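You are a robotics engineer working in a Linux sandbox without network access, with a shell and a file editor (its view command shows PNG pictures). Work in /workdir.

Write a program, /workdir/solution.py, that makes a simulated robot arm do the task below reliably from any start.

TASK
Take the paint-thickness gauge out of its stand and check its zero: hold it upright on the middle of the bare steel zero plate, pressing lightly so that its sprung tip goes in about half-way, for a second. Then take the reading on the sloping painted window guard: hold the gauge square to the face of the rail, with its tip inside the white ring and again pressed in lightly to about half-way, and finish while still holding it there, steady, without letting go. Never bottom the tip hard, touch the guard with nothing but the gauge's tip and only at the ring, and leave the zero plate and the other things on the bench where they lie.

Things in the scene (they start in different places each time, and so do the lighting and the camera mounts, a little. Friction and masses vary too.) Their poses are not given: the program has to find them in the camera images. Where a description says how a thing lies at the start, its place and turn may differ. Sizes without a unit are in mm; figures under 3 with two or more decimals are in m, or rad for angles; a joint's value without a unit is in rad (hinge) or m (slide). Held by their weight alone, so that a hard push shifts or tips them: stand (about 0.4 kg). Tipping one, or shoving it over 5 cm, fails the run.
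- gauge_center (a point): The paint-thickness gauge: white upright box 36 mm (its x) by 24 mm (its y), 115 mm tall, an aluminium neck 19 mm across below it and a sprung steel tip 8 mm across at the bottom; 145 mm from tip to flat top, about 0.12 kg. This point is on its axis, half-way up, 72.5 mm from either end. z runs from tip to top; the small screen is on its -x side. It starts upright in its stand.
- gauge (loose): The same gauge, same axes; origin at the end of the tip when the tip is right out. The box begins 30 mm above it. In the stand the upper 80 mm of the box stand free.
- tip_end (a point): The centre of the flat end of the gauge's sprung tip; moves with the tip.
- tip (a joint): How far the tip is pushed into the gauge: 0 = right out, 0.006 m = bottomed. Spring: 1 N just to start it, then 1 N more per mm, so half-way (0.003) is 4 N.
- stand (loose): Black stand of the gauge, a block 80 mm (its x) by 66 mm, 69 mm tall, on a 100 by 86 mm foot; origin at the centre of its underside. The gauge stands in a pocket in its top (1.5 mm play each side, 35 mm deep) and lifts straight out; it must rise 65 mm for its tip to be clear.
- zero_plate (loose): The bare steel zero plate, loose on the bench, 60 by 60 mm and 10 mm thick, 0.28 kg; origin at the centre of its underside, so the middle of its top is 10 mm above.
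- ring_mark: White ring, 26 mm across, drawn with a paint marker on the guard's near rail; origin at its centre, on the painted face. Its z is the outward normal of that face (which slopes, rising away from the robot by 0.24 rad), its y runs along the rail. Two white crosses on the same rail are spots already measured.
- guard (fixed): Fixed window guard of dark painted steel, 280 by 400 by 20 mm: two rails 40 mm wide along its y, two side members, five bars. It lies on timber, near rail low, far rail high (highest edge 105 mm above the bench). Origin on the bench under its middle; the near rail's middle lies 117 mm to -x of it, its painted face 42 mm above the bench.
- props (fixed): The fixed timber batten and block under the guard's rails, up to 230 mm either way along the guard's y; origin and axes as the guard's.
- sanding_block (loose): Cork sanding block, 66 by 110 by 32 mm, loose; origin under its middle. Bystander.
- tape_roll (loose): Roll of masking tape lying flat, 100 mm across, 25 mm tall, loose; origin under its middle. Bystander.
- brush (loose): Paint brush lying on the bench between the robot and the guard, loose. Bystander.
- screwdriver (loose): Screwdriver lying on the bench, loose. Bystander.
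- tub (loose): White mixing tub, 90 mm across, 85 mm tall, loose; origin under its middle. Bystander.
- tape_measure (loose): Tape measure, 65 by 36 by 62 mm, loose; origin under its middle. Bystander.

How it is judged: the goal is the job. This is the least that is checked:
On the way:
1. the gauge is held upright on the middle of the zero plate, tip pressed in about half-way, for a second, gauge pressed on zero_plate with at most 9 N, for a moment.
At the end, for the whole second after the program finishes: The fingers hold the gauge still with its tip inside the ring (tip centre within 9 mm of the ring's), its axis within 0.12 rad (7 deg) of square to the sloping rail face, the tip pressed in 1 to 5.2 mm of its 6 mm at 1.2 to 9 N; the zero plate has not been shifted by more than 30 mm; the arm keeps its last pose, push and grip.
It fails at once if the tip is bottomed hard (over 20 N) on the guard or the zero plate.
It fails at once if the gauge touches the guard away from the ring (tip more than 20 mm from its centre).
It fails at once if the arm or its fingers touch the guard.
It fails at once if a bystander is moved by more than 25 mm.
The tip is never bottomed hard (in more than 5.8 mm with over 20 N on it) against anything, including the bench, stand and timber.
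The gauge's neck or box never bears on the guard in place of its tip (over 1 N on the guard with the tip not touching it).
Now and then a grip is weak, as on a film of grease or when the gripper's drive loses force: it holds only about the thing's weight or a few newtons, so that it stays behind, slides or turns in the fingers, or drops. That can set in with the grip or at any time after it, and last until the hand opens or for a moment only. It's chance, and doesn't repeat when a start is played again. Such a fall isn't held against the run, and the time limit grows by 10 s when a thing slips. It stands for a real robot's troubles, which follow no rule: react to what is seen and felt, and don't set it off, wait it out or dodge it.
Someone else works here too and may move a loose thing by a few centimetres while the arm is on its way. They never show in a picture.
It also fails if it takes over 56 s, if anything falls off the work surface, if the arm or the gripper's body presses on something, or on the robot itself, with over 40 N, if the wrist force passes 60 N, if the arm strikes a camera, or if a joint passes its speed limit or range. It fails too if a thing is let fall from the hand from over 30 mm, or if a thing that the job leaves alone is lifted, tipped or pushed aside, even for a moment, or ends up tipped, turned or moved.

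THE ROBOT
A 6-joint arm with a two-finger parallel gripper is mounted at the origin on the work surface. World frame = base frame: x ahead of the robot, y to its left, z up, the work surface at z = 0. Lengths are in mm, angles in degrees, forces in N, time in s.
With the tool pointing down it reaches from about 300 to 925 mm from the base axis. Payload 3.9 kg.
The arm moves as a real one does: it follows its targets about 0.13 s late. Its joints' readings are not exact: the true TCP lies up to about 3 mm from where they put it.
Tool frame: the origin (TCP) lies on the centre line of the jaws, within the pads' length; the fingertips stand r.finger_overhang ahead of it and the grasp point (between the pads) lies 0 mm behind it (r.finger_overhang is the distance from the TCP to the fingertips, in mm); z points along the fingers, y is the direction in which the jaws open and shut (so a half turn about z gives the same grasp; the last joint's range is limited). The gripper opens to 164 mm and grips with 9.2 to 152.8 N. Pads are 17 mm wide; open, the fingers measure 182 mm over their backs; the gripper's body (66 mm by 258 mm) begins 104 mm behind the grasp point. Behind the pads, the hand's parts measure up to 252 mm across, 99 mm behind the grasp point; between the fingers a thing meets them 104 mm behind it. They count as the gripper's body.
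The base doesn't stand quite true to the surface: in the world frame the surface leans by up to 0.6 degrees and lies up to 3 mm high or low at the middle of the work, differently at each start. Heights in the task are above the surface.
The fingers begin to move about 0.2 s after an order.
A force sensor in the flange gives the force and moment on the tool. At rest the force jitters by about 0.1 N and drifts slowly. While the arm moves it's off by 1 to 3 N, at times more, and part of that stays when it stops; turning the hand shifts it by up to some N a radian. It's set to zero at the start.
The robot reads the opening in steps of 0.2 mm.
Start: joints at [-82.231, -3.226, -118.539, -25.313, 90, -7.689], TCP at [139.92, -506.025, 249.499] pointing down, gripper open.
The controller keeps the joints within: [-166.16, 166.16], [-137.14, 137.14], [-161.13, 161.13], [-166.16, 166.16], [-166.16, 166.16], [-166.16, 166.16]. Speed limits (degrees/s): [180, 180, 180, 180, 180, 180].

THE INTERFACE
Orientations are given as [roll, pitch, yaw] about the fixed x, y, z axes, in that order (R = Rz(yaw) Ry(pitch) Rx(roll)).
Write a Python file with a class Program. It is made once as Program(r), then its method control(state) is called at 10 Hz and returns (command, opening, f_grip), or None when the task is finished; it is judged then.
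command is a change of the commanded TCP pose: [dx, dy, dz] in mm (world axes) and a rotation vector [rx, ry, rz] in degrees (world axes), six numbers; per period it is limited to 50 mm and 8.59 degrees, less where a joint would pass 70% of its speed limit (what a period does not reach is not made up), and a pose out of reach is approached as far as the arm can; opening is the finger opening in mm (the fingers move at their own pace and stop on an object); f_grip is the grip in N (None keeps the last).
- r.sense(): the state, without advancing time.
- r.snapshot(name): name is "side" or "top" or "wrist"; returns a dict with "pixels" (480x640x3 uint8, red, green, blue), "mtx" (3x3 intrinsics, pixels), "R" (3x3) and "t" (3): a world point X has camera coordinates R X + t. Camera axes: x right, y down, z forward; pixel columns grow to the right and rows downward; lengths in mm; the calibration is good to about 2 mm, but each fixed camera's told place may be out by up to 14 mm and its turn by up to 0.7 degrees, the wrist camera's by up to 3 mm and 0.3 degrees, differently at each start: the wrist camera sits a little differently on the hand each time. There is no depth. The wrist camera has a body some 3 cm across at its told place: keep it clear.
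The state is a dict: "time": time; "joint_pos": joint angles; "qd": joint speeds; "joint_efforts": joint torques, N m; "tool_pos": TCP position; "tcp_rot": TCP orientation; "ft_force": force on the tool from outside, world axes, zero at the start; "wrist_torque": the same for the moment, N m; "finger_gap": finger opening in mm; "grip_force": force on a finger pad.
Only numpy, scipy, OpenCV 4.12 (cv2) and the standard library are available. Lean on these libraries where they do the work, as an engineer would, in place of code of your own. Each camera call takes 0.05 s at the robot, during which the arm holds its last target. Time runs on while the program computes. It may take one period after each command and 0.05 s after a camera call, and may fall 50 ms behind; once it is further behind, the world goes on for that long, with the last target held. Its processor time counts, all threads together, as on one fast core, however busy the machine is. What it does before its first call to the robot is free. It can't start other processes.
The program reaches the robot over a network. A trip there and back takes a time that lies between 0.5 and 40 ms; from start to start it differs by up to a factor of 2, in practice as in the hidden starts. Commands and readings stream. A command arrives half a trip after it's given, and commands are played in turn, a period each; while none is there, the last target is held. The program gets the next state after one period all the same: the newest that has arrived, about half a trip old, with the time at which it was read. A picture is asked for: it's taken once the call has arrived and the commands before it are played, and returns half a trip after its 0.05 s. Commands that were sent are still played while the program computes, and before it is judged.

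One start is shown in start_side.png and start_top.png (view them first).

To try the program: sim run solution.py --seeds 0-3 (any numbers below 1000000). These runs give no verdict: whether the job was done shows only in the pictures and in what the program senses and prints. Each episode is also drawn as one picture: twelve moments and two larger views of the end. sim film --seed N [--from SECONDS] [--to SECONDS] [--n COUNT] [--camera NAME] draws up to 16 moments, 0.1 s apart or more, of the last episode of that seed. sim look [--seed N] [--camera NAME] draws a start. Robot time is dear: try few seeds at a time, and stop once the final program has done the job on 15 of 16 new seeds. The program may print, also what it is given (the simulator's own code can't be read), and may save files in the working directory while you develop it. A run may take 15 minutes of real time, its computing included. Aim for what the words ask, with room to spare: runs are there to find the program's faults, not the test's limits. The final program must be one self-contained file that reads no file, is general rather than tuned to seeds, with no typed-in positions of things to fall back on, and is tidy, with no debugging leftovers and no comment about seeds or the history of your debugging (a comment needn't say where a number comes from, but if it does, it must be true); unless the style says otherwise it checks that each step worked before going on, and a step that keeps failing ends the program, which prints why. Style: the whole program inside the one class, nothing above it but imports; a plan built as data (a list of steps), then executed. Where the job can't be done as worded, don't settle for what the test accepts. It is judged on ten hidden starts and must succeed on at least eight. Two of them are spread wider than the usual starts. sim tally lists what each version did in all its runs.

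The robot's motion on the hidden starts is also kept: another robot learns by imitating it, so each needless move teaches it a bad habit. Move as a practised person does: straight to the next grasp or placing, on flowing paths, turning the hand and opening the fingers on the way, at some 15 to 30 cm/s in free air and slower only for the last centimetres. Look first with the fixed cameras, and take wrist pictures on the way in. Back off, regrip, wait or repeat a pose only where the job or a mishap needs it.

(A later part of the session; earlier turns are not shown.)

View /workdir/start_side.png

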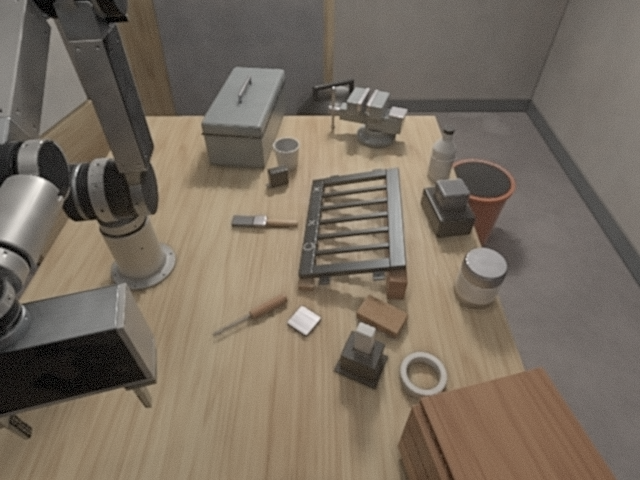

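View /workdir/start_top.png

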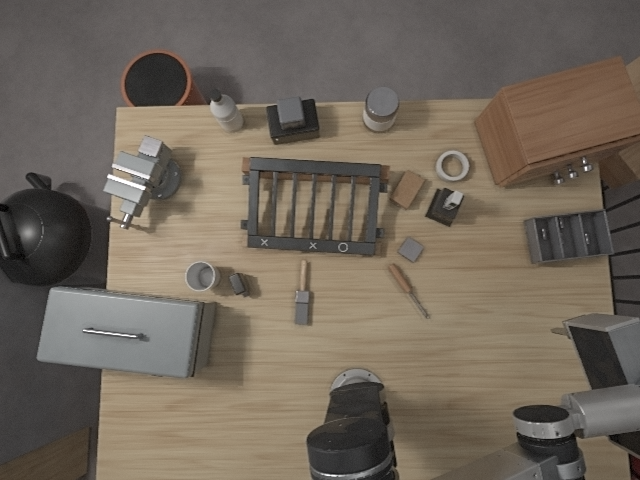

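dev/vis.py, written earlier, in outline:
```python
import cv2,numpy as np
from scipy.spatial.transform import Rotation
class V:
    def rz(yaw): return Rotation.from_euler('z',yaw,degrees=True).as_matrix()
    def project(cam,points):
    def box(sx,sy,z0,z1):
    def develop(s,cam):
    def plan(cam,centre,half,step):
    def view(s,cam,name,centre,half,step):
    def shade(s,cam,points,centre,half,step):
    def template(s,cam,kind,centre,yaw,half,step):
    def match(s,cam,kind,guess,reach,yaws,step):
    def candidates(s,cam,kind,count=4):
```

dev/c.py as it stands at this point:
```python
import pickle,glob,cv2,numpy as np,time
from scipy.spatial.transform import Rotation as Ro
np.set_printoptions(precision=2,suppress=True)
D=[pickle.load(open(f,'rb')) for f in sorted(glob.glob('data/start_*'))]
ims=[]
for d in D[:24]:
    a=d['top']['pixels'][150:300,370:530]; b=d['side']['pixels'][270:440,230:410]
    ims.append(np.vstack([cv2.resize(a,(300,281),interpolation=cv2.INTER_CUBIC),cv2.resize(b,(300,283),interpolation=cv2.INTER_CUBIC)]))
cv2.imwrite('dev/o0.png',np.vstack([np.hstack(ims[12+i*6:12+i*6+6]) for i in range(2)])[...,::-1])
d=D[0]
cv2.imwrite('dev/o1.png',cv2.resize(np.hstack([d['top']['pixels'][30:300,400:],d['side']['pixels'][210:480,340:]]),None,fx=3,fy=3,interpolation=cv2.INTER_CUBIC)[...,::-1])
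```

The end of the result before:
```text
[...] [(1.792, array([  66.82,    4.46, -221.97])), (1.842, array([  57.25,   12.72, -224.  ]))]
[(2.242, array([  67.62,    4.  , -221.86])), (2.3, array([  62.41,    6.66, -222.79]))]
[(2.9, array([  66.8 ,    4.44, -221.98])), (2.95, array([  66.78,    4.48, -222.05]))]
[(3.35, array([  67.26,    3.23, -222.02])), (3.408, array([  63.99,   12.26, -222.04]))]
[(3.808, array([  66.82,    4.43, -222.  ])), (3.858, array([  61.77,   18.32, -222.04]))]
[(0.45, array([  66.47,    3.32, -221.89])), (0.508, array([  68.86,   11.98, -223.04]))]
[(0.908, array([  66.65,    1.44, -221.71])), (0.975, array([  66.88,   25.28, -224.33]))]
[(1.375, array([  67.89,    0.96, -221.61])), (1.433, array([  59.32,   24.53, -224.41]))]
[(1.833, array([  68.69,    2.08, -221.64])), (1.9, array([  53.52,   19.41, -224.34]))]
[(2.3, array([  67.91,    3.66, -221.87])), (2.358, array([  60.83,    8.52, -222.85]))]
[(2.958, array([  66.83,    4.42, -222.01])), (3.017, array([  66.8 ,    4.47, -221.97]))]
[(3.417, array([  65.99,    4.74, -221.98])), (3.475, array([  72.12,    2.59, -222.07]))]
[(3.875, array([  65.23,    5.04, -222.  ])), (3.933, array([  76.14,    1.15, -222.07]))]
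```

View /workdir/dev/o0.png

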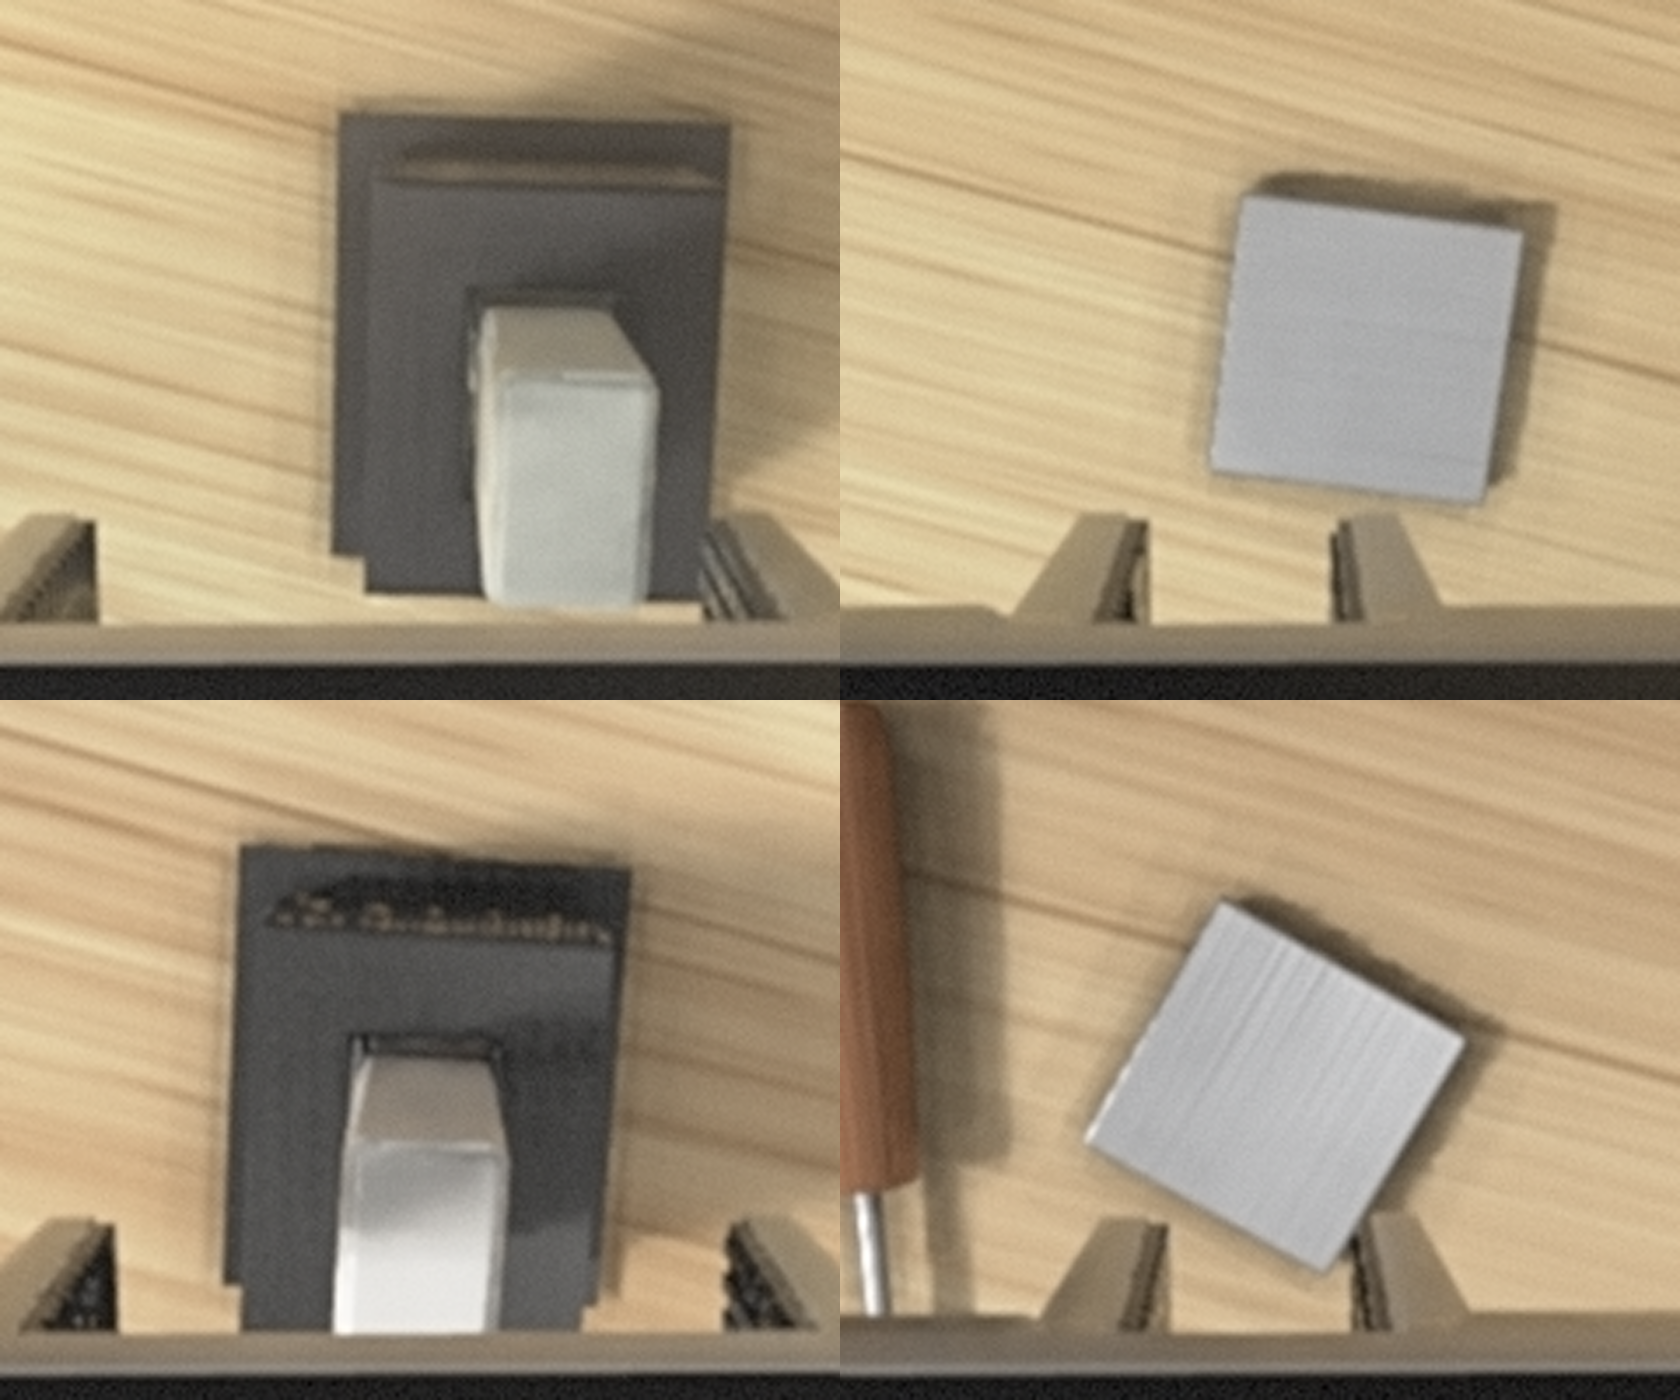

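```bash
cd /workdir; cat > dev/f.py <<'E'
import pickle,glob,numpy as np,cv2,time
from vis import *
from scipy.optimize import least_squares
np.set_printoptions(precision=2,suppress=True,linewidth=200);cv2.setNumThreads(1)
v=V();out=[];ims=[]
def edge(img,a,b,inside,R):
    p=np.linspace(a,b,8);t=(b-a)/np.linalg.norm(b-a);n=np.array([t[1],-t[0]]);n*=-np.sign(n@(inside-a))
    s=np.arange(-R,R+.01,.25);q=(p[:,None]+s[None,:,None]*n).astype('f4')
    pr=np.log(cv2.remap(img,q[...,0],q[...,1],cv2.INTER_LINEAR).mean(0)+.1);g=pr[4:]-pr[:-4];k=g.argmax();return p.mean(0)+n*s[k+2],g[k]
for f in sorted(glob.glob('data/start_*')):
    d=pickle.load(open(f,'rb'));c=v.develop(d['wrist']);s=d['state']
    R=Rotation.from_euler('xyz',s['tcp_rot'],degrees=True).as_matrix();P=lambda x:v.project(c,R@np.array(x,float)+s['tool_pos'])
    o=[]
    for k in(-1,1):
        a,b=P([6,k*82,11]),P([-1,k*82,11]);e,g=edge(c['lum'],a,b,P([0,k*90,11]),12);o+=[(e-(a+b)/2)[0],g]
        dx=e-(a+b)/2
        a,b=P([8.5,k*83,11])+dx,P([8.5,k*87,11])+dx;e,g=edge(c['lum'],a,b,P([0,k*90,11]),12);o+=[(e-(a+b)/2)[1],g]
    out.append(o);print(np.array(o))
    ims.append(cv2.resize(np.hstack([c['pixels'][255:325,90:150],c['pixels'][255:325,470:530]]),None,fx=3,fy=3))
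print(np.mean(out,0),np.std(out,0))
cv2.imwrite('dev/o0.png',np.vstack([np.hstack(ims[i*4:i*4+4]) for i in range(6)])[...,::-1])
E
python3 dev/f.py
```

View /workdir/dev/o0.png

```text
[-4.99  0.24  5.75  0.13 -0.5   0.19  5.    0.08]
[ 0.5   0.25  8.25  0.12  5.49  0.21 11.5   0.1 ]
[1.99 0.25 7.25 0.12 4.99 0.16 7.5  0.09]
[-1.75  0.36  3.75  0.14  4.49  0.23  2.5   0.11]
[ 2.49  0.33 -1.75  0.11  4.74  0.27 -2.5   0.12]
[1.99 0.26 2.   0.13 2.   0.29 0.5  0.11]
[-0.    0.25  5.    0.12  7.23  0.28  4.25  0.11]
[-1.99  0.35  4.    0.12  2.99  0.26  2.5   0.12]
[-2.24  0.17  8.    0.1   2.74  0.23  4.5   0.11]
[2.24 0.3  3.25 0.11 7.23 0.21 1.5  0.09]
[3.99 0.21 8.25 0.14 6.24 0.25 5.5  0.14]
[-3.24  0.24  6.    0.11 -2.    0.23  5.    0.1 ]
[-2.74  0.34  2.75  0.09  4.24  0.21  3.5   0.08]
[2.99 0.29 4.25 0.11 8.73 0.21 3.25 0.09]
[0.75 0.27 6.25 0.1  4.99 0.15 6.5  0.07]
[-7.73  0.29  2.5   0.1  -1.25  0.19  3.    0.08]
[-1.75  0.19  8.    0.09  3.99  0.14  7.75  0.07]
[-2.24  0.37  1.    0.13  4.99  0.32  0.5   0.13]
[-0.5   0.19  8.    0.13  6.24  0.19  7.5   0.13]
[-3.49  0.34  3.75  0.1   0.25  0.24  4.75  0.08]
[-1.    0.23  5.    0.1   4.74  0.26  8.5   0.12]
[0.25 0.36 2.   0.16 5.24 0.26 0.5  0.13]
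[1.99 0.33 4.25 0.14 4.24 0.23 2.5  0.12]
[-1.    0.27  6.    0.1   6.74  0.11  7.5   0.08]
[-0.64  0.28  4.73  0.12  4.12  0.22  4.31  0.1 ] [2.71 0.06 2.54 0.02 2.69 0.05 3.1  0.02]
```

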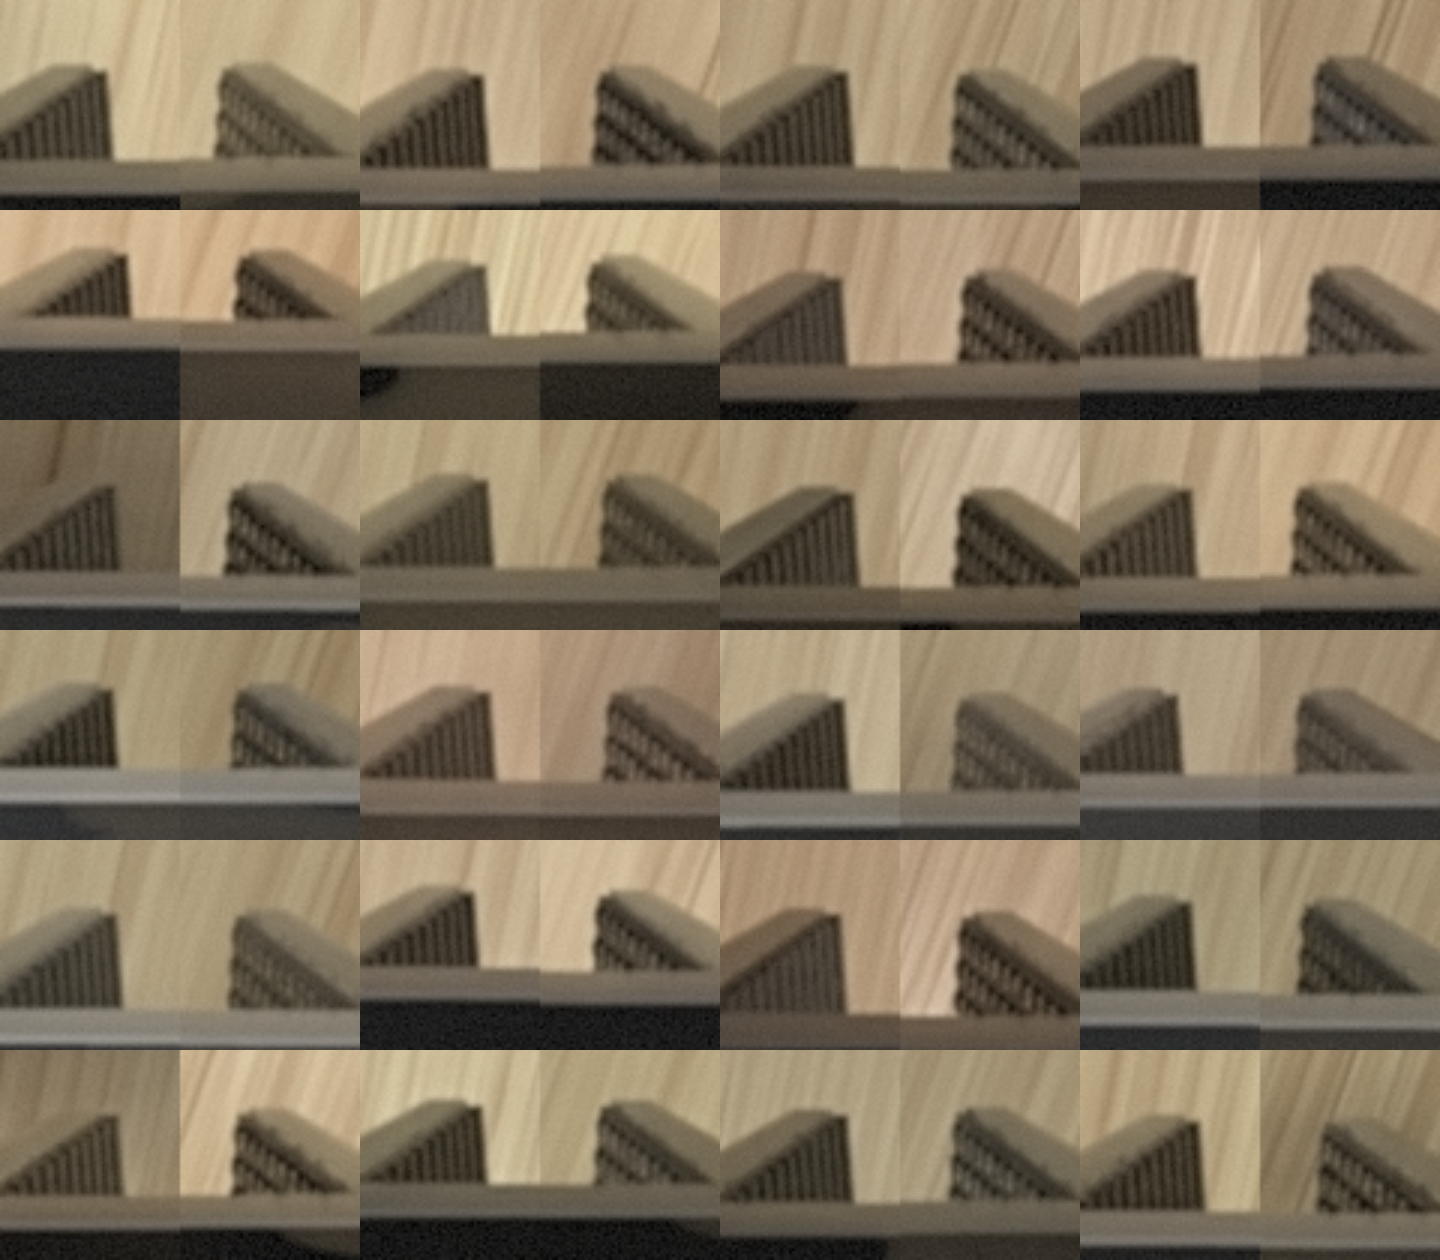

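```bash
cd /workdir; cat > solution.py <<'E'
import cv2
import numpy as np
from scipy.optimize import least_squares
from scipy.spatial.transform import Rotation


class Program:
    DT = 0.1
    UP = np.array([0.0, 0.0, 1.0])
    GAUGE_LENGTH, GAUGE_WIDTH = 145.0, 24.0
    STAND_TOP, SEAT = 69.0, 4.0
    PLATE_TOP = 10.0
    RAIL_TOP, RAIL_SLOPE = 42.0, 0.24
    GRASP = 100.0
    OPEN, GRIP = 64.0, 50.0
    SPEED, CLIMB, ACCEL, CREEP = 280.0, 200.0, 600.0, 10.0
    HALF_WAY = 4.0

    def __init__(self, r):
        cv2.setNumThreads(1)
        self.r = r
        self.state = r.sense()
        self.pos = np.array(self.state["tool_pos"], float)
        self.rot = Rotation.from_euler("xyz", self.state["tcp_rot"], degrees=True)
        self.vel, self.spin = np.zeros(3), np.zeros(3)
        self.opening = self.state["finger_gap"]
        self.tip = None
        self.plan = [self.survey, self.take_gauge, self.check_zero, self.take_reading]
        self.job = self.execute()

    def control(self, state):
        self.state = state
        command = next(self.job, None)
        return None if command is None else (command, self.opening, self.GRIP)

    def execute(self):
        for step in self.plan:
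            trouble = yield from step()
            if trouble:
                print("stopped:", step.__name__, trouble)
                return
        print("done")

    # steps
    def survey(self):
        top, side = (self.develop(self.r.snapshot(n)) for n in ("top", "side"))
        self.calibrate_wrist()
        self.stand = self.search(top, side, "stand")
        self.plate = self.search(top, side, "plate")
        self.ring, self.rail_yaw = self.search_ring(top)
        self.rays = []
        print(self.stand, self.plate, self.ring, self.rail_yaw)
        yield from ()

    def take_gauge(self):
        self.opening = self.OPEN
        goal = lambda: (self.stand[:3] + self.UP * (self.SEAT + self.GRASP), self.down(self.stand[3]))
        looks = [230, 120, 75, 30]
        for far in self.travel(goal, cruise=200, mouth=62):
            if looks and far < looks[0]:
                cam = self.look_at(self.stand[:3] + self.UP * 69, 45)
                if cam is not None:
                    looks = [d for d in looks if d < far - 20]
                    yield self.step()
                    self.track(cam, "stand")
                    self.track(cam, "plate")
                    continue
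            if far < 8:
                self.opening = 0.0
            yield self.step()
        for _ in range(15):
            if self.state["grip_force"] > 0.6 * self.GRIP:
                break
            yield self.halt()
        if abs(self.state["finger_gap"] - self.GAUGE_WIDTH) > 3:
            return "missed"
        self.tip = np.array([0, 0, self.GRASP])
        self.wrist()

    def check_zero(self):
        rot = self.down(self.rail_yaw)
        goal = lambda: (self.plate[:3] + self.UP * (self.PLATE_TOP + 6), rot)
        looks = [400, 130, 80, 35]
        for far in self.travel(goal, cruise=95, mouth=25, leave=(68, 85), land=self.CREEP):
            if looks and far < looks[0] and self.point()[2] > 0 and (self.point()[2] > 70 or far < 80):
                cam = self.wrist()
                looks = [d for d in looks if d < far - 20]
                yield self.step()
                self.track(cam, "plate")
                continue
            yield self.step()
        trouble = yield from self.press(self.UP, 1.2)
        print("plate contact", self.touch)
        return trouble

    def take_reading(self):
        frame = self.rail_frame(self.rail_yaw)
        normal = frame[:, 2]
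        rot = Rotation.from_matrix(frame * [1, -1, -1])
        goal = lambda: (self.ring + normal * 9, rot)
        looks = [300, 210, 130, 35]
        for far in self.travel(goal, cruise=115, mouth=25, leave=(20, 80), axis=normal, land=self.CREEP):
            if looks and far < looks[0] and (self.point()[2] > 70 or far < 80):
                cam = self.look_at(self.ring, 20)
                if cam is not None:
                    looks = [d for d in looks if d < far - 20]
                    yield self.step()
                    self.track_ring(cam)
                    continue
            yield self.step()
        trouble = yield from self.press(normal, 0.6)
        print("ring contact", self.touch, self.ring)
        self.wrist()
        return trouble

    # motion
    def point(self):
        return self.pos if self.tip is None else self.pos + self.rot.apply(self.tip)

    def step(self):
        target = self.point() + self.vel * self.DT
        turn = self.spin * self.DT
        self.rot = Rotation.from_rotvec(turn, degrees=True) * self.rot
        move = target - self.point()
        self.pos = self.pos + move
        return np.r_[move, turn]

    def halt(self):
        self.vel, self.spin = np.zeros(3), np.zeros(3)
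        return self.step()

    def chase(self, error, rate, top, accel):
        size = np.linalg.norm(error)
        kick = accel * self.DT
        speed = min(top, np.sqrt(kick ** 2 / 4 + 1.4 * accel * size) - kick / 2, size / self.DT)
        change = error * speed / max(size, 1e-9) - rate
        return rate + change * min(1.0, kick / max(np.linalg.norm(change), 1e-9))

    def travel(self, goal, cruise, mouth, leave=None, axis=UP, land=0.0):
        left = leave is None
        shear = axis[:2] / axis[2]
        across, rise = self.vel[:2].copy(), self.vel[2:].copy()
        target, rot = goal()
        span = np.linalg.norm((target - self.point())[:2]) / self.SPEED
        turn_rate = np.clip((rot * self.rot.inv()).magnitude() * 57.3 / (span + 0.1), 15, 80)
        while True:
            target, rot = goal()
            here = self.point()
            height = here[2] - target[2]
            error = target[:2] + shear * height - here[:2]
            turn = (rot * self.rot.inv()).as_rotvec(degrees=True)
            off = np.linalg.norm(error) + 1.5 * np.linalg.norm(turn)
            if off < 0.3 and height < 0.3 and left:
                return
            gate = 1.0 if left else np.clip((here[2] - leave[0]) / (leave[1] - leave[0]), 0, 1)
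            left = left or gate >= 1
            level = min(cruise, target[2] + np.interp(off, [1.5, 8, 25, 50], [0, 0.6 * mouth, mouth, mouth + 80])) if left else cruise
            climb = self.CLIMB if level > here[2] else min(self.CLIMB, 5.0 * max(height, 0) + (land or 40))
            rise = self.chase(np.array([level - here[2] - (10 if land and off < 1.5 else 0)]), rise, climb, self.ACCEL)
            across = self.chase(error, across, self.SPEED * gate, self.ACCEL)
            self.spin = self.chase(turn, self.spin, turn_rate * gate, 200.0)
            self.vel = np.r_[across + shear * rise * gate, rise]
            yield np.linalg.norm(target - here)

    def press(self, normal, hold):
        load = lambda: float(np.dot(self.state["ft_force"], normal))
        depth = lambda: -float(np.dot(self.state["tool_pos"], normal))
        free = [load()]
        self.vel, self.spin = -normal * self.CREEP, np.zeros(3)
        while load() - np.median(free[-6:]) < 1.5:
            free.append(load())
            if len(free) > 30:
                return "no contact"
            yield self.step()
        zero = np.median(free[-7:-1] or free)
        contact = depth() - (load() - zero - 1.0)
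        self.touch = self.point() + normal * (-self.pos @ normal - contact)
        self.vel = -normal * (contact + 3.0 + self.pos @ normal) / self.DT
        yield self.step()
        yield self.halt()
        yield self.halt()
        steady, recent = 0, []
        for _ in range(40):
            force = load() - zero
            recent.append(force)
            steady = steady + 1 if abs(force - self.HALF_WAY) < 1.0 else 0
            if steady * self.DT > hold:
                print("force", np.round(recent, 1), len(free))
                return None
            self.vel = np.zeros(3)
            if len(recent) % 4 == 0 and abs(np.mean(recent[-3:]) - self.HALF_WAY) > 0.4:
                self.vel = normal * np.clip(np.mean(recent[-3:]) - self.HALF_WAY, -1, 2) / self.DT
            yield self.step()
        return "no steady press"

    # geometry
    @staticmethod
    def down(yaw):
        return Rotation.from_euler("xyz", [180, 0, yaw], degrees=True)

    def rail_frame(self, yaw):
        return Rotation.from_euler("yz", [-self.RAIL_SLOPE, np.radians(yaw)]).as_matrix()

    @staticmethod
    def box(sx, sy, z0, z1):
        return np.array([[i * sx / 2, j * sy / 2, z] for z in (z0, z1)
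                         for i, j in ((1, 1), (-1, 1), (-1, -1), (1, -1))])

    @staticmethod
    def place(points, pose):
        c, s = np.cos(np.radians(pose[3])), np.sin(np.radians(pose[3]))
        return points @ np.array([[c, s, 0], [-s, c, 0], [0, 0, 1]]) + pose[:3]

    @staticmethod
    def project(cam, points):
        p = (np.asarray(points, float) @ cam["R"].T + cam["t"]) @ cam["mtx"].T
        return p[..., :2] / p[..., 2:]

    @staticmethod
    def sample(image, pixels):
        q = pixels.astype(np.float32)
        return cv2.remap(image, q[..., 0], q[..., 1], cv2.INTER_LINEAR)

    @staticmethod
    def fill(image, pixels, value):
        return cv2.fillConvexPoly(image, cv2.convexHull(np.round(pixels * 16).astype(np.int32)), value, shift=4)

    # pictures
    def develop(self, cam):
        red, green, blue = cv2.split(cv2.GaussianBlur(cam["pixels"].astype(np.float32), (0, 0), 0.8))
        lum = (red + green + blue) / 3
        warm = (red - blue) / (lum + 25)
        cam.setdefault("seen", np.ones_like(lum))
        l, w = (lum * cam["seen"])[4::8, 4::8], warm[4::8, 4::8]
        tint = float(np.median(w[(w > 0.12) & (l > 50)]))
        wood = ((abs(w / tint - 1) < 0.3) & (l > 60)).astype(np.float32)
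        level = ((cv2.GaussianBlur(l * wood, (0, 0), 4) + 0.02 * np.median(l[wood > 0]))
                 / (cv2.GaussianBlur(wood, (0, 0), 4) + 0.02))
        cam["lum"] = lum / cv2.resize(level.astype(np.float32), lum.shape[::-1])
        cam["warm"] = warm / tint
        cam["grey"] = np.clip((0.8 - cam["warm"]) / 0.4, 0, 1)
        cam["dark"] = np.clip((0.68 + 0.12 * cam["grey"] - cam["lum"]) / 0.25, 0, 1)
        return cam

    def calibrate_wrist(self):
        cam = self.develop(self.r.snapshot("wrist"))
        state = self.r.sense()
        hand = Rotation.from_euler("xyz", state["tcp_rot"], degrees=True).as_matrix()
        self.mount = dict(mtx=cam["mtx"], R=cam["R"] @ hand, t=cam["R"] @ state["tool_pos"] + cam["t"])
        shifts = np.arange(-6, 6.01, 0.1)
        found = []
        for side in (-1, 1):
            x, y = np.meshgrid(np.linspace(-1, 5, 8), side * (state["finger_gap"] / 2 + shifts))
            pad = np.stack([x, y, np.full_like(x, self.r.finger_overhang)], -1)
            profile = np.log(self.sample(cam["lum"], self.project(self.mount, pad)).mean(1) + 0.1)
            found.append(side * shifts[4 + np.argmax(profile[:-8] - profile[8:])])
        self.mount_shift = self.mount["R"][:, 1] * np.clip(np.mean(found), -4, 4)
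        self.mount["t"] = self.mount["t"] + self.mount_shift

    def hand_mask(self):
        gap = self.state["finger_gap"]
        parts = [self.box(66, 320, -150, -113)]
        for side in (-1, 1):
            parts.append(np.vstack([self.box(19, 14, 12, 12) + [0, side * (gap / 2 + 5), 0],
                                    self.box(30, 26, -60, -60) + [0, side * (gap / 2 + 11), 0]]))
        if self.tip is not None:
            parts.append(self.box(40, 28, self.tip[2] - 147, self.tip[2] - 28))
        seen = np.ones((480, 640), np.float32)
        for part in parts:
            self.fill(seen, self.project(self.mount, part), 0.0)
        return seen

    def wrist(self):
        cam = dict(self.r.snapshot("wrist"))
        cam["t"] = cam["t"] + self.mount_shift
        return cam

    def look_at(self, point, radius):
        hand = Rotation.from_euler("xyz", self.state["tcp_rot"], degrees=True)
        local = hand.inv().apply(point - self.state["tool_pos"])
        u, v = self.project(self.mount, local)
        margin = radius * 1.4
        if margin < u < 640 - margin and margin < v < 290:
            return self.wrist()

    @staticmethod
    def plan_map(cam, centre, half, step, axes):
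        a, b = axes[:, 0] * step, axes[:, 1] * step
        return cam["mtx"] @ np.column_stack([cam["R"] @ a, cam["R"] @ b, cam["R"] @ (centre - half * (a + b)) + cam["t"]])

    def view(self, cam, name, centre, half, step, axes=np.eye(3)):
        return cv2.warpPerspective(cam[name], self.plan_map(cam, centre, half, step, axes), (2 * half + 1,) * 2,
                                   flags=cv2.INTER_LINEAR | cv2.WARP_INVERSE_MAP)

    def template(self, cam, kind, pose, centre, half, step):
        to_plan = np.linalg.inv(self.plan_map(cam, centre, half, step, np.eye(3)))

        def shape(*size):
            pixels = self.project(cam, self.place(self.box(*size), pose))
            return self.fill(np.zeros((2 * half + 1,) * 2, np.uint8), cv2.perspectiveTransform(pixels[None], to_plan)[0], 1)

        if kind == "plate":
            face = shape(58, 58, 10, 10)
            return [("grey", face, 1.0), ("grey", shape(80, 80, 10, 10) - face, -1.0), ("dark", face, -0.3)]
        gauge = shape(34, 22, 69, 149)
        black = (shape(98, 84, 0, 6) | shape(78, 64, 0, 69)) & (1 - gauge)
        rim = (shape(124, 110, 0, 6) | shape(104, 90, 0, 69)) & (1 - gauge) & (1 - black)
        return [("dark", black, 1.0), ("dark", rim, -0.7), ("dark", gauge, -0.3), ("grey", shape(34, 22, 149, 149), 0.3)]

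    def match(self, cam, kind, guess, reach, yaws, step):
        height, size = {"plate": (10, 60), "stand": (69, 120)}[kind]
        centre, half, n = guess[:3] + self.UP * height, int(size / step), int(reach / step)
        seen = self.view(cam, "seen", centre, half + n, step)
        maps = {k: (2 * self.view(cam, k, centre, half + n, step) - 1) * seen for k in ("dark", "grey")}
        best = (-1.0, guess)
        for yaw in yaws:
            parts = self.template(cam, kind, np.r_[guess[:3], yaw], centre, half, step)
            kernels = {k: sum(m * np.float32(w / max(m.sum(), 1)) for name, m, w in parts if name == k) for k in maps}
            scores = sum(cv2.matchTemplate(maps[k], kernels[k], cv2.TM_CCORR) for k in maps)
            _, score, _, cell = cv2.minMaxLoc(scores / sum(abs(w) for _, _, w in parts))
            if score > best[0]:
                best = score, np.r_[guess[:2] + (np.array(cell) - n) * step, guess[2], yaw]
        return best

    def search(self, top, side, kind):
        step, half = 5.0, 165
        centre = self.UP * (10 if kind == "plate" else 35)
        blob = self.view(top, "dark", centre, half, step)
        if kind == "plate":
            blob = self.view(top, "grey", centre, half, step) * (1 - 0.8 * blob)
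        inner, gap, outer = (28, 48, 62) if kind == "plate" else (48, 80, 100)
        radius = np.hypot(*np.mgrid[-20:21, -20:21]) * step
        disc, rim = radius < inner, (radius > gap) & (radius < outer)
        scores = cv2.filter2D(blob, -1, (disc / disc.sum() - rim / rim.sum()).astype(np.float32))
        y, x = np.mgrid[-half:half + 1, -half:half + 1] * step
        scores[(np.hypot(x, y) < 300) | (np.hypot(x, y) > half * step) | (x < 150)] = -1
        yaws = range(0, 90, 15) if kind == "plate" else range(-90, 90, 15)
        found = []
        for _ in range(4):
            i, j = cv2.minMaxLoc(scores)[3]
            cv2.circle(scores, (i, j), 14, -1.0, -1)
            score, pose = self.match(top, kind, np.array([x[j, i], y[j, i], 0, 0]), 24, yaws, 3.0)
            second, _ = self.match(side, kind, pose, 42, [pose[3]], 3.0)
            found.append((0.7 * score + 0.3 * second, pose))
        found.sort(key=lambda f: -f[0])
        print(kind, "%.2f %.2f" % (found[0][0], found[1][0]))
        return found[0][1]

    def match_ring(self, cam, centre, reach, step, axes):
        half, n = int(17 / step), int(reach / step)
        lum, grey = (self.view(cam, k, centre, half + n, step, axes) for k in ("lum", "grey"))
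        radius = np.hypot(*np.mgrid[-half:half + 1, -half:half + 1]) * step
        line = np.exp(-((radius - 12) / (1 + step)) ** 2 / 2).astype(np.float32)
        scores = cv2.matchTemplate(lum, line, cv2.TM_CCOEFF_NORMED) * cv2.blur(grey, line.shape)[half:-half, half:-half]
        _, score, _, cell = cv2.minMaxLoc(scores)
        return score, centre + axes[:, :2] @ (np.array(cell) - n) * step

    def search_ring(self, top):
        score, ring = self.match_ring(top, np.array([450.0, 0, self.RAIL_TOP]), 600, 2.0, np.eye(3))
        across, along = np.meshgrid(np.arange(-44, 45, 2.0), np.arange(-240, 241, 6.0))
        strip = np.stack([across, along, np.zeros_like(along)], -1)

        def sharpness(yaw):
            rail = self.sample(top["grey"], self.project(top, ring + strip @ self.rail_frame(yaw).T)).mean(0)
            return np.sum(np.diff(rail) ** 2)
        return ring, float(max(np.arange(-45, 45.5, 1.0), key=sharpness))

    def track_ring(self, cam):
        cam["seen"] = self.hand_mask()
        self.develop(cam)
        frame = self.rail_frame(self.rail_yaw)
        score, spot = self.match_ring(cam, self.ring, 12 if self.rays else 45, 0.5, frame)
        clear = self.view(cam, "seen", spot, 7, 2.0, frame).min() > 0.5
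        print(" ring %.2f" % score, spot, clear)
        if score < 0.55 or not clear:
            return
        eye = -cam["R"].T @ cam["t"]
        ray = (spot - eye) / np.linalg.norm(spot - eye)
        self.rays.append((np.eye(3) - np.outer(ray, ray), eye))
        rows = [p for p, _ in self.rays] + [0.15 * self.UP]
        values = [p @ e for p, e in self.rays] + [0.15 * self.RAIL_TOP]
        self.ring = np.linalg.lstsq(np.vstack(rows), np.hstack(values), rcond=None)[0]
        print("  ->", self.ring)

    def outline(self, cam, kind, pose):
        if kind == "plate":
            solids = [(self.box(60, 60, 10, 10)[:4], "warm", 1)]
        else:
            solids = [(self.box(35, 23.6, 69, 148.5), "log", -1), (self.box(80, 66, 6, 69), "log", 1), (self.box(100, 86, 0, 6), "log", 1)]
        corners = [self.project(cam, self.place(s[0], pose)).astype(np.float32) for s in solids]
        hulls = [cv2.convexHull(c) for c in corners]
        edges = []
        for k, (solid, name, sign) in enumerate(solids):
            order = cv2.convexHull(corners[k], returnPoints=False).ravel()
            for a, b in zip(order, np.roll(order, 1)):
                along = corners[k][b] - corners[k][a]
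                length = np.linalg.norm(along)
                out = np.array([along[1], -along[0]]) / length
                out *= np.sign(out @ (corners[k][a] - corners[k].mean(0)))
                for s in np.arange(4, length - 3, 4.0) / length:
                    u = corners[k][a] + s * along
                    inside = [cv2.pointPolygonTest(h, (float(u[0]), float(u[1])), True) for h in hulls[:k] + hulls[k + 1:]]
                    if (max(inside) > 3 if sign < 0 else max(inside, default=-9) < -3):
                        edges.append(np.r_[solid[a] + s * (solid[b] - solid[a]), out * sign])
        edges = np.array(edges)
        return edges[:, :3], edges[:, 3:], solids[0][1]

    def refine(self, cam, kind, pose):
        points, normals, name = self.outline(cam, kind, pose)
        image = np.log(cam["lum"] + 0.15) if name == "log" else cam["warm"]
        level = pose[2]
        for reach in (7, 3):
            offsets = np.arange(-reach - 1, reach + 1.01, 0.25)
            pixels = self.project(cam, self.place(points, pose))
            scan = pixels[:, None] + offsets[:, None] * normals[:, None]
            profile = self.sample(image, scan)
            slope = profile[:, 8:] - profile[:, :-8]
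            visible = self.sample(cam["seen"], scan).min(1) > 0.9
            good = visible & (slope.max(1) > 0.12)
            if good.sum() < 15:
                return pose, 0.0, 0
            edge = scan[np.arange(len(scan)), slope.argmax(1) + 4][good]

            def misfit(p):
                gap = np.sum((self.project(cam, self.place(points[good], p)) - edge) * normals[good], 1)
                return np.r_[gap, 0.3 * (p[2] - level)]
            fit = least_squares(misfit, pose, loss="cauchy", f_scale=0.7, max_nfev=8, x_scale=1.0)
            pose = fit.x
        hits = int(np.sum(abs(fit.fun[:-1]) < 1.2))
        return pose, hits / visible.sum(), hits

    def track(self, cam, kind):
        if "lum" not in cam:
            cam["seen"] = self.hand_mask()
            self.develop(cam)
        pose = getattr(self, kind).copy()
        pose[2] = 0
        yaws = pose[3] + np.array([-20, -10, 0, 10, 20])
        score, rough = self.match(cam, kind, pose, 70, yaws, 2.5)
        if score < 0.25:
            print(" ", kind, "unseen %.2f" % score)
            return
        fine, share, hits = self.refine(cam, kind, rough)
        print(" ", kind, "%.2f %.2f %d" % (score, share, hits), rough, fine)
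        if share > 0.6 and hits > 25:
            fine[2] = 0
            setattr(self, kind, fine)
E
cat > dev/wrap.py <<'E'
import sys
src=open('/workdir/solution.py').read().replace('class Program','class Base')
extra=open(sys.argv[1]).read() if len(sys.argv)>1 else ''
open('/workdir/dev/run.py','w').write(src+'''
import pickle,time
np.set_printoptions(precision=1,suppress=True,linewidth=200)
class Spy:
    def __init__(s,r): s.r=r;s.pics=[];s.finger_overhang=r.finger_overhang;s.t=0
    def sense(s): return s.r.sense()
    def snapshot(s,n):
        c=s.r.snapshot(n);s.pics.append((n,s.t,dict(c),s.r.sense()));return c
class Program(Base):
    def __init__(s,r):
        s.log=[];Base.__init__(s,Spy(r))
    def control(s,st):
        s.r.t=st['time'];t=time.process_time()
        c=Base.control(s,st)
        s.log.append((st,s.pos.copy(),c,time.process_time()-t))
        if c is None:
            name='/workdir/logs/r_%d.pkl'%(time.time_ns()//1000%10**9)
            print(name,'maxcpu',np.sort([l[3] for l in s.log[1:]])[-3:]*1000,'first %.2f'%s.log[0][3])
            pickle.dump((s.log,s.r.pics),open(name,'wb'))
        return c
'''+extra)
E
python3 dev/wrap.py; sim run dev/run.py --seeds 0-2
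```

```text
seed 0: ran (13.91 s, 0.15 s of it while the program computed)
  peaks (forces smoothed over 0.04 s; joint_speed as a share of its limit): {'wrist_N': 3.97, 'joint_speed': 0.24}
  printed:
    stand 0.84 0.39
    plate 0.86 0.60
    [ 526. -203.    0.   15.] [ 390. -297.    0.   75.] [516.  72.  42.] -11.0
      stand 0.73 0.81 114 [ 521.  -200.5    0.    15. ] [ 521.2 -201.    -1.1   11.5]
      plate 0.91 0.99 68 [ 387.5 -297.     0.    75. ] [ 387.2 -298.5    6.2   75.2]
      stand 0.90 0.89 102 [ 518.7 -203.5    0.    11.5] [ 519.7 -202.2    0.3   11.7]
      plate 0.42 1.00 22 [ 387.2 -296.     0.    75.2] [ 386.5 -297.9    0.    75.8]
      stand 0.80 0.71 104 [ 519.7 -204.7    0.    11.7] [ 519.1 -203.5    0.4   11.5]
      plate unseen 0.10
      stand 0.63 0.64 79 [ 519.1 -203.5    0.    11.5] [ 518.9 -203.5   -0.1   11.4]
      plate unseen 0.02
      plate unseen 0.07
      plate unseen 0.12
      plate 0.37 1.00 23 [ 387.2 -301.     0.    75.2] [ 386.4 -298.8   -0.    75.3]
      plate 0.49 1.00 44 [ 387.2 -298.5    0.    75.2] [ 386.9 -298.5    3.9   75.1]
    force [3.8 3.6 3.6 3.8 3.9 3.4 3.7 3.7 3.6 3.8 3.8 3.8] 9
    plate contact [ 386.9 -298.5    9.7]
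     ring 0.28 [514.   87.2  40.8] False
     ring 0.55 [508.1  74.6  40. ] True
     ring 0.55 [507.4  73.7  39.9] False
    force [2.7 3.1 3.1 3.1 3.4 3.9 4.2] 7
    ring contact [514.9  72.2  46.7] [516.  72.  42.]
    done
    /workdir/logs/r_907617743.pkl maxcpu [28.7 31.6 35.7] first 0.20
seed 1: ran (14.32 s, 0.15 s of it while the program computed)
  peaks (forces smoothed over 0.04 s; joint_speed as a share of its limit): {'wrist_N': 3.95, 'joint_speed': 0.22}
  printed:
    stand 0.84 0.35
    plate 0.84 0.59
    [ 453. -357.    0.   15.] [ 475. -112.    0.   15.] [470. 242.  42.] 10.0
      stand 0.61 0.80 98 [ 460.5 -377.     0.    15. ] [ 463.1 -378.7   -1.7   13.4]
      plate unseen 0.09
      stand 0.87 0.82 119 [ 463.1 -378.7    0.    13.4] [ 461.6 -379.6    1.8   13.4]
      plate unseen 0.12
      stand 0.76 0.93 128 [ 461.6 -379.6    0.    13.4] [ 460.6 -380.3   -0.9   13.3]
      plate 0.38 1.00 35 [ 482.5 -137.     0.    15. ] [ 485.9 -138.     7.4    7.2]
      stand 0.65 0.86 83 [ 460.6 -380.3    0.    13.3] [ 460.8 -380.3    1.2   13.4]
      plate 0.26 0.00 0 [ 488.4 -208.     0.     7.2] [ 488.4 -208.     0.     7.2]
      plate unseen 0.24
      plate 0.91 0.99 71 [ 485.9 -133.     0.     7.2] [ 485.9 -135.6    6.4    7.6]
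      plate 0.81 1.00 59 [ 485.9 -133.1    0.     7.6] [ 485.4 -133.7    4.1    7.2]
      plate 0.55 1.00 47 [ 485.4 -133.7    0.     7.2] [ 485.  -133.3    1.3    7.4]
    force [2.9 2.9 3.  2.7 3.3 3.8 4.  4.  4.5 4.1 4.4 4.4 4.1 4.3 4.3 4.4] 9
    plate contact [ 485.  -133.3   10.7]
     ring 0.43 [481.3 225.2  44. ] True
     ring 0.59 [480.9 225.1  43.9] True
      -> [481.  225.8  42. ]
     ring 0.51 [481.1 225.3  42. ] False
    force [3.6 3.4 3.8 3.7 3.9 3.8] 12
    ring contact [480.9 225.7  42.5] [481.  225.8  42. ]
    done
    /workdir/logs/r_907991917.pkl maxcpu [29.2 33.  34.8] first 0.20
seed 2: ran (14.1 s, 0.15 s of it while the program computed)
  peaks (forces smoothed over 0.04 s; joint_speed as a share of its limit): {'wrist_N': 3.93, 'joint_speed': 0.23}
  printed:
    stand 0.86 0.40
    plate 0.84 0.53
    [ 413. -236.    0.  -30.] [ 545. -180.    0.   15.] [540. 432.  42.] -9.0
      stand 0.61 0.74 77 [ 403. -236.    0.  -30.] [ 403.3 -233.6   -7.7  -30.2]
      plate unseen 0.12
      stand 0.76 0.79 81 [ 400.8 -236.1    0.   -30.2] [ 401.7 -235.     3.   -30.3]
      plate 0.73 0.90 47 [ 530.  -182.5    0.    15. ] [ 529.3 -185.7    9.3   10.5]
      stand 0.81 0.66 72 [ 401.7 -237.5    0.   -30.3] [ 399.9 -235.    -7.1  -30.2]
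      plate 0.94 0.99 76 [ 531.8 -180.7    0.    10.5] [ 531.  -182.5    1.8   10.6]
      stand 0.65 0.66 81 [ 402.4 -237.5    0.   -30.2] [ 399.4 -235.9    0.1  -30.3]
      plate 0.95 1.00 85 [ 531.  -182.5    0.    10.6] [ 530.9 -182.4    1.    10.5]
      plate 0.94 0.99 84 [ 530.9 -182.4    0.    10.5] [ 530.8 -182.5    2.4   10.5]
      plate 0.92 0.99 73 [ 533.3 -182.5    0.    10.5] [ 531.4 -182.2    4.    10.6]
      plate 0.83 0.96 54 [ 531.4 -182.2    0.    10.6] [ 531.7 -181.3    0.1   10.6]
      plate 0.57 1.00 52 [ 531.7 -181.3    0.    10.6] [ 531.4 -181.3   -1.9   10.7]
    force [3.3 3.7 3.6 3.7 3.6 3.7 3.8 3.9 3.9 3.9 3.7 4. ] 9
    plate contact [ 531.4 -181.3   11.1]
     ring 0.73 [526.4 433.1  38.7] False
     ring 0.71 [525.7 431.7  38.6] True
      -> [525.6 430.7  42. ]
     ring 0.39 [525.3 429.2  42. ] False
    force [3.1 3.  3.  3.4 3.9 3.9] 6
    ring contact [524.1 430.9  48.1] [525.6 430.7  42. ]
    done
    /workdir/logs/r_911154309.pkl maxcpu [31.5 33.9 39.2] first 0.20
seed 0 drawn, picture: /workdir/pics/film_29_0.png
seed 1 drawn, picture: /workdir/pics/film_29_1.png
seed 2 drawn, picture: /workdir/pics/film_29_2.png
3 run
```

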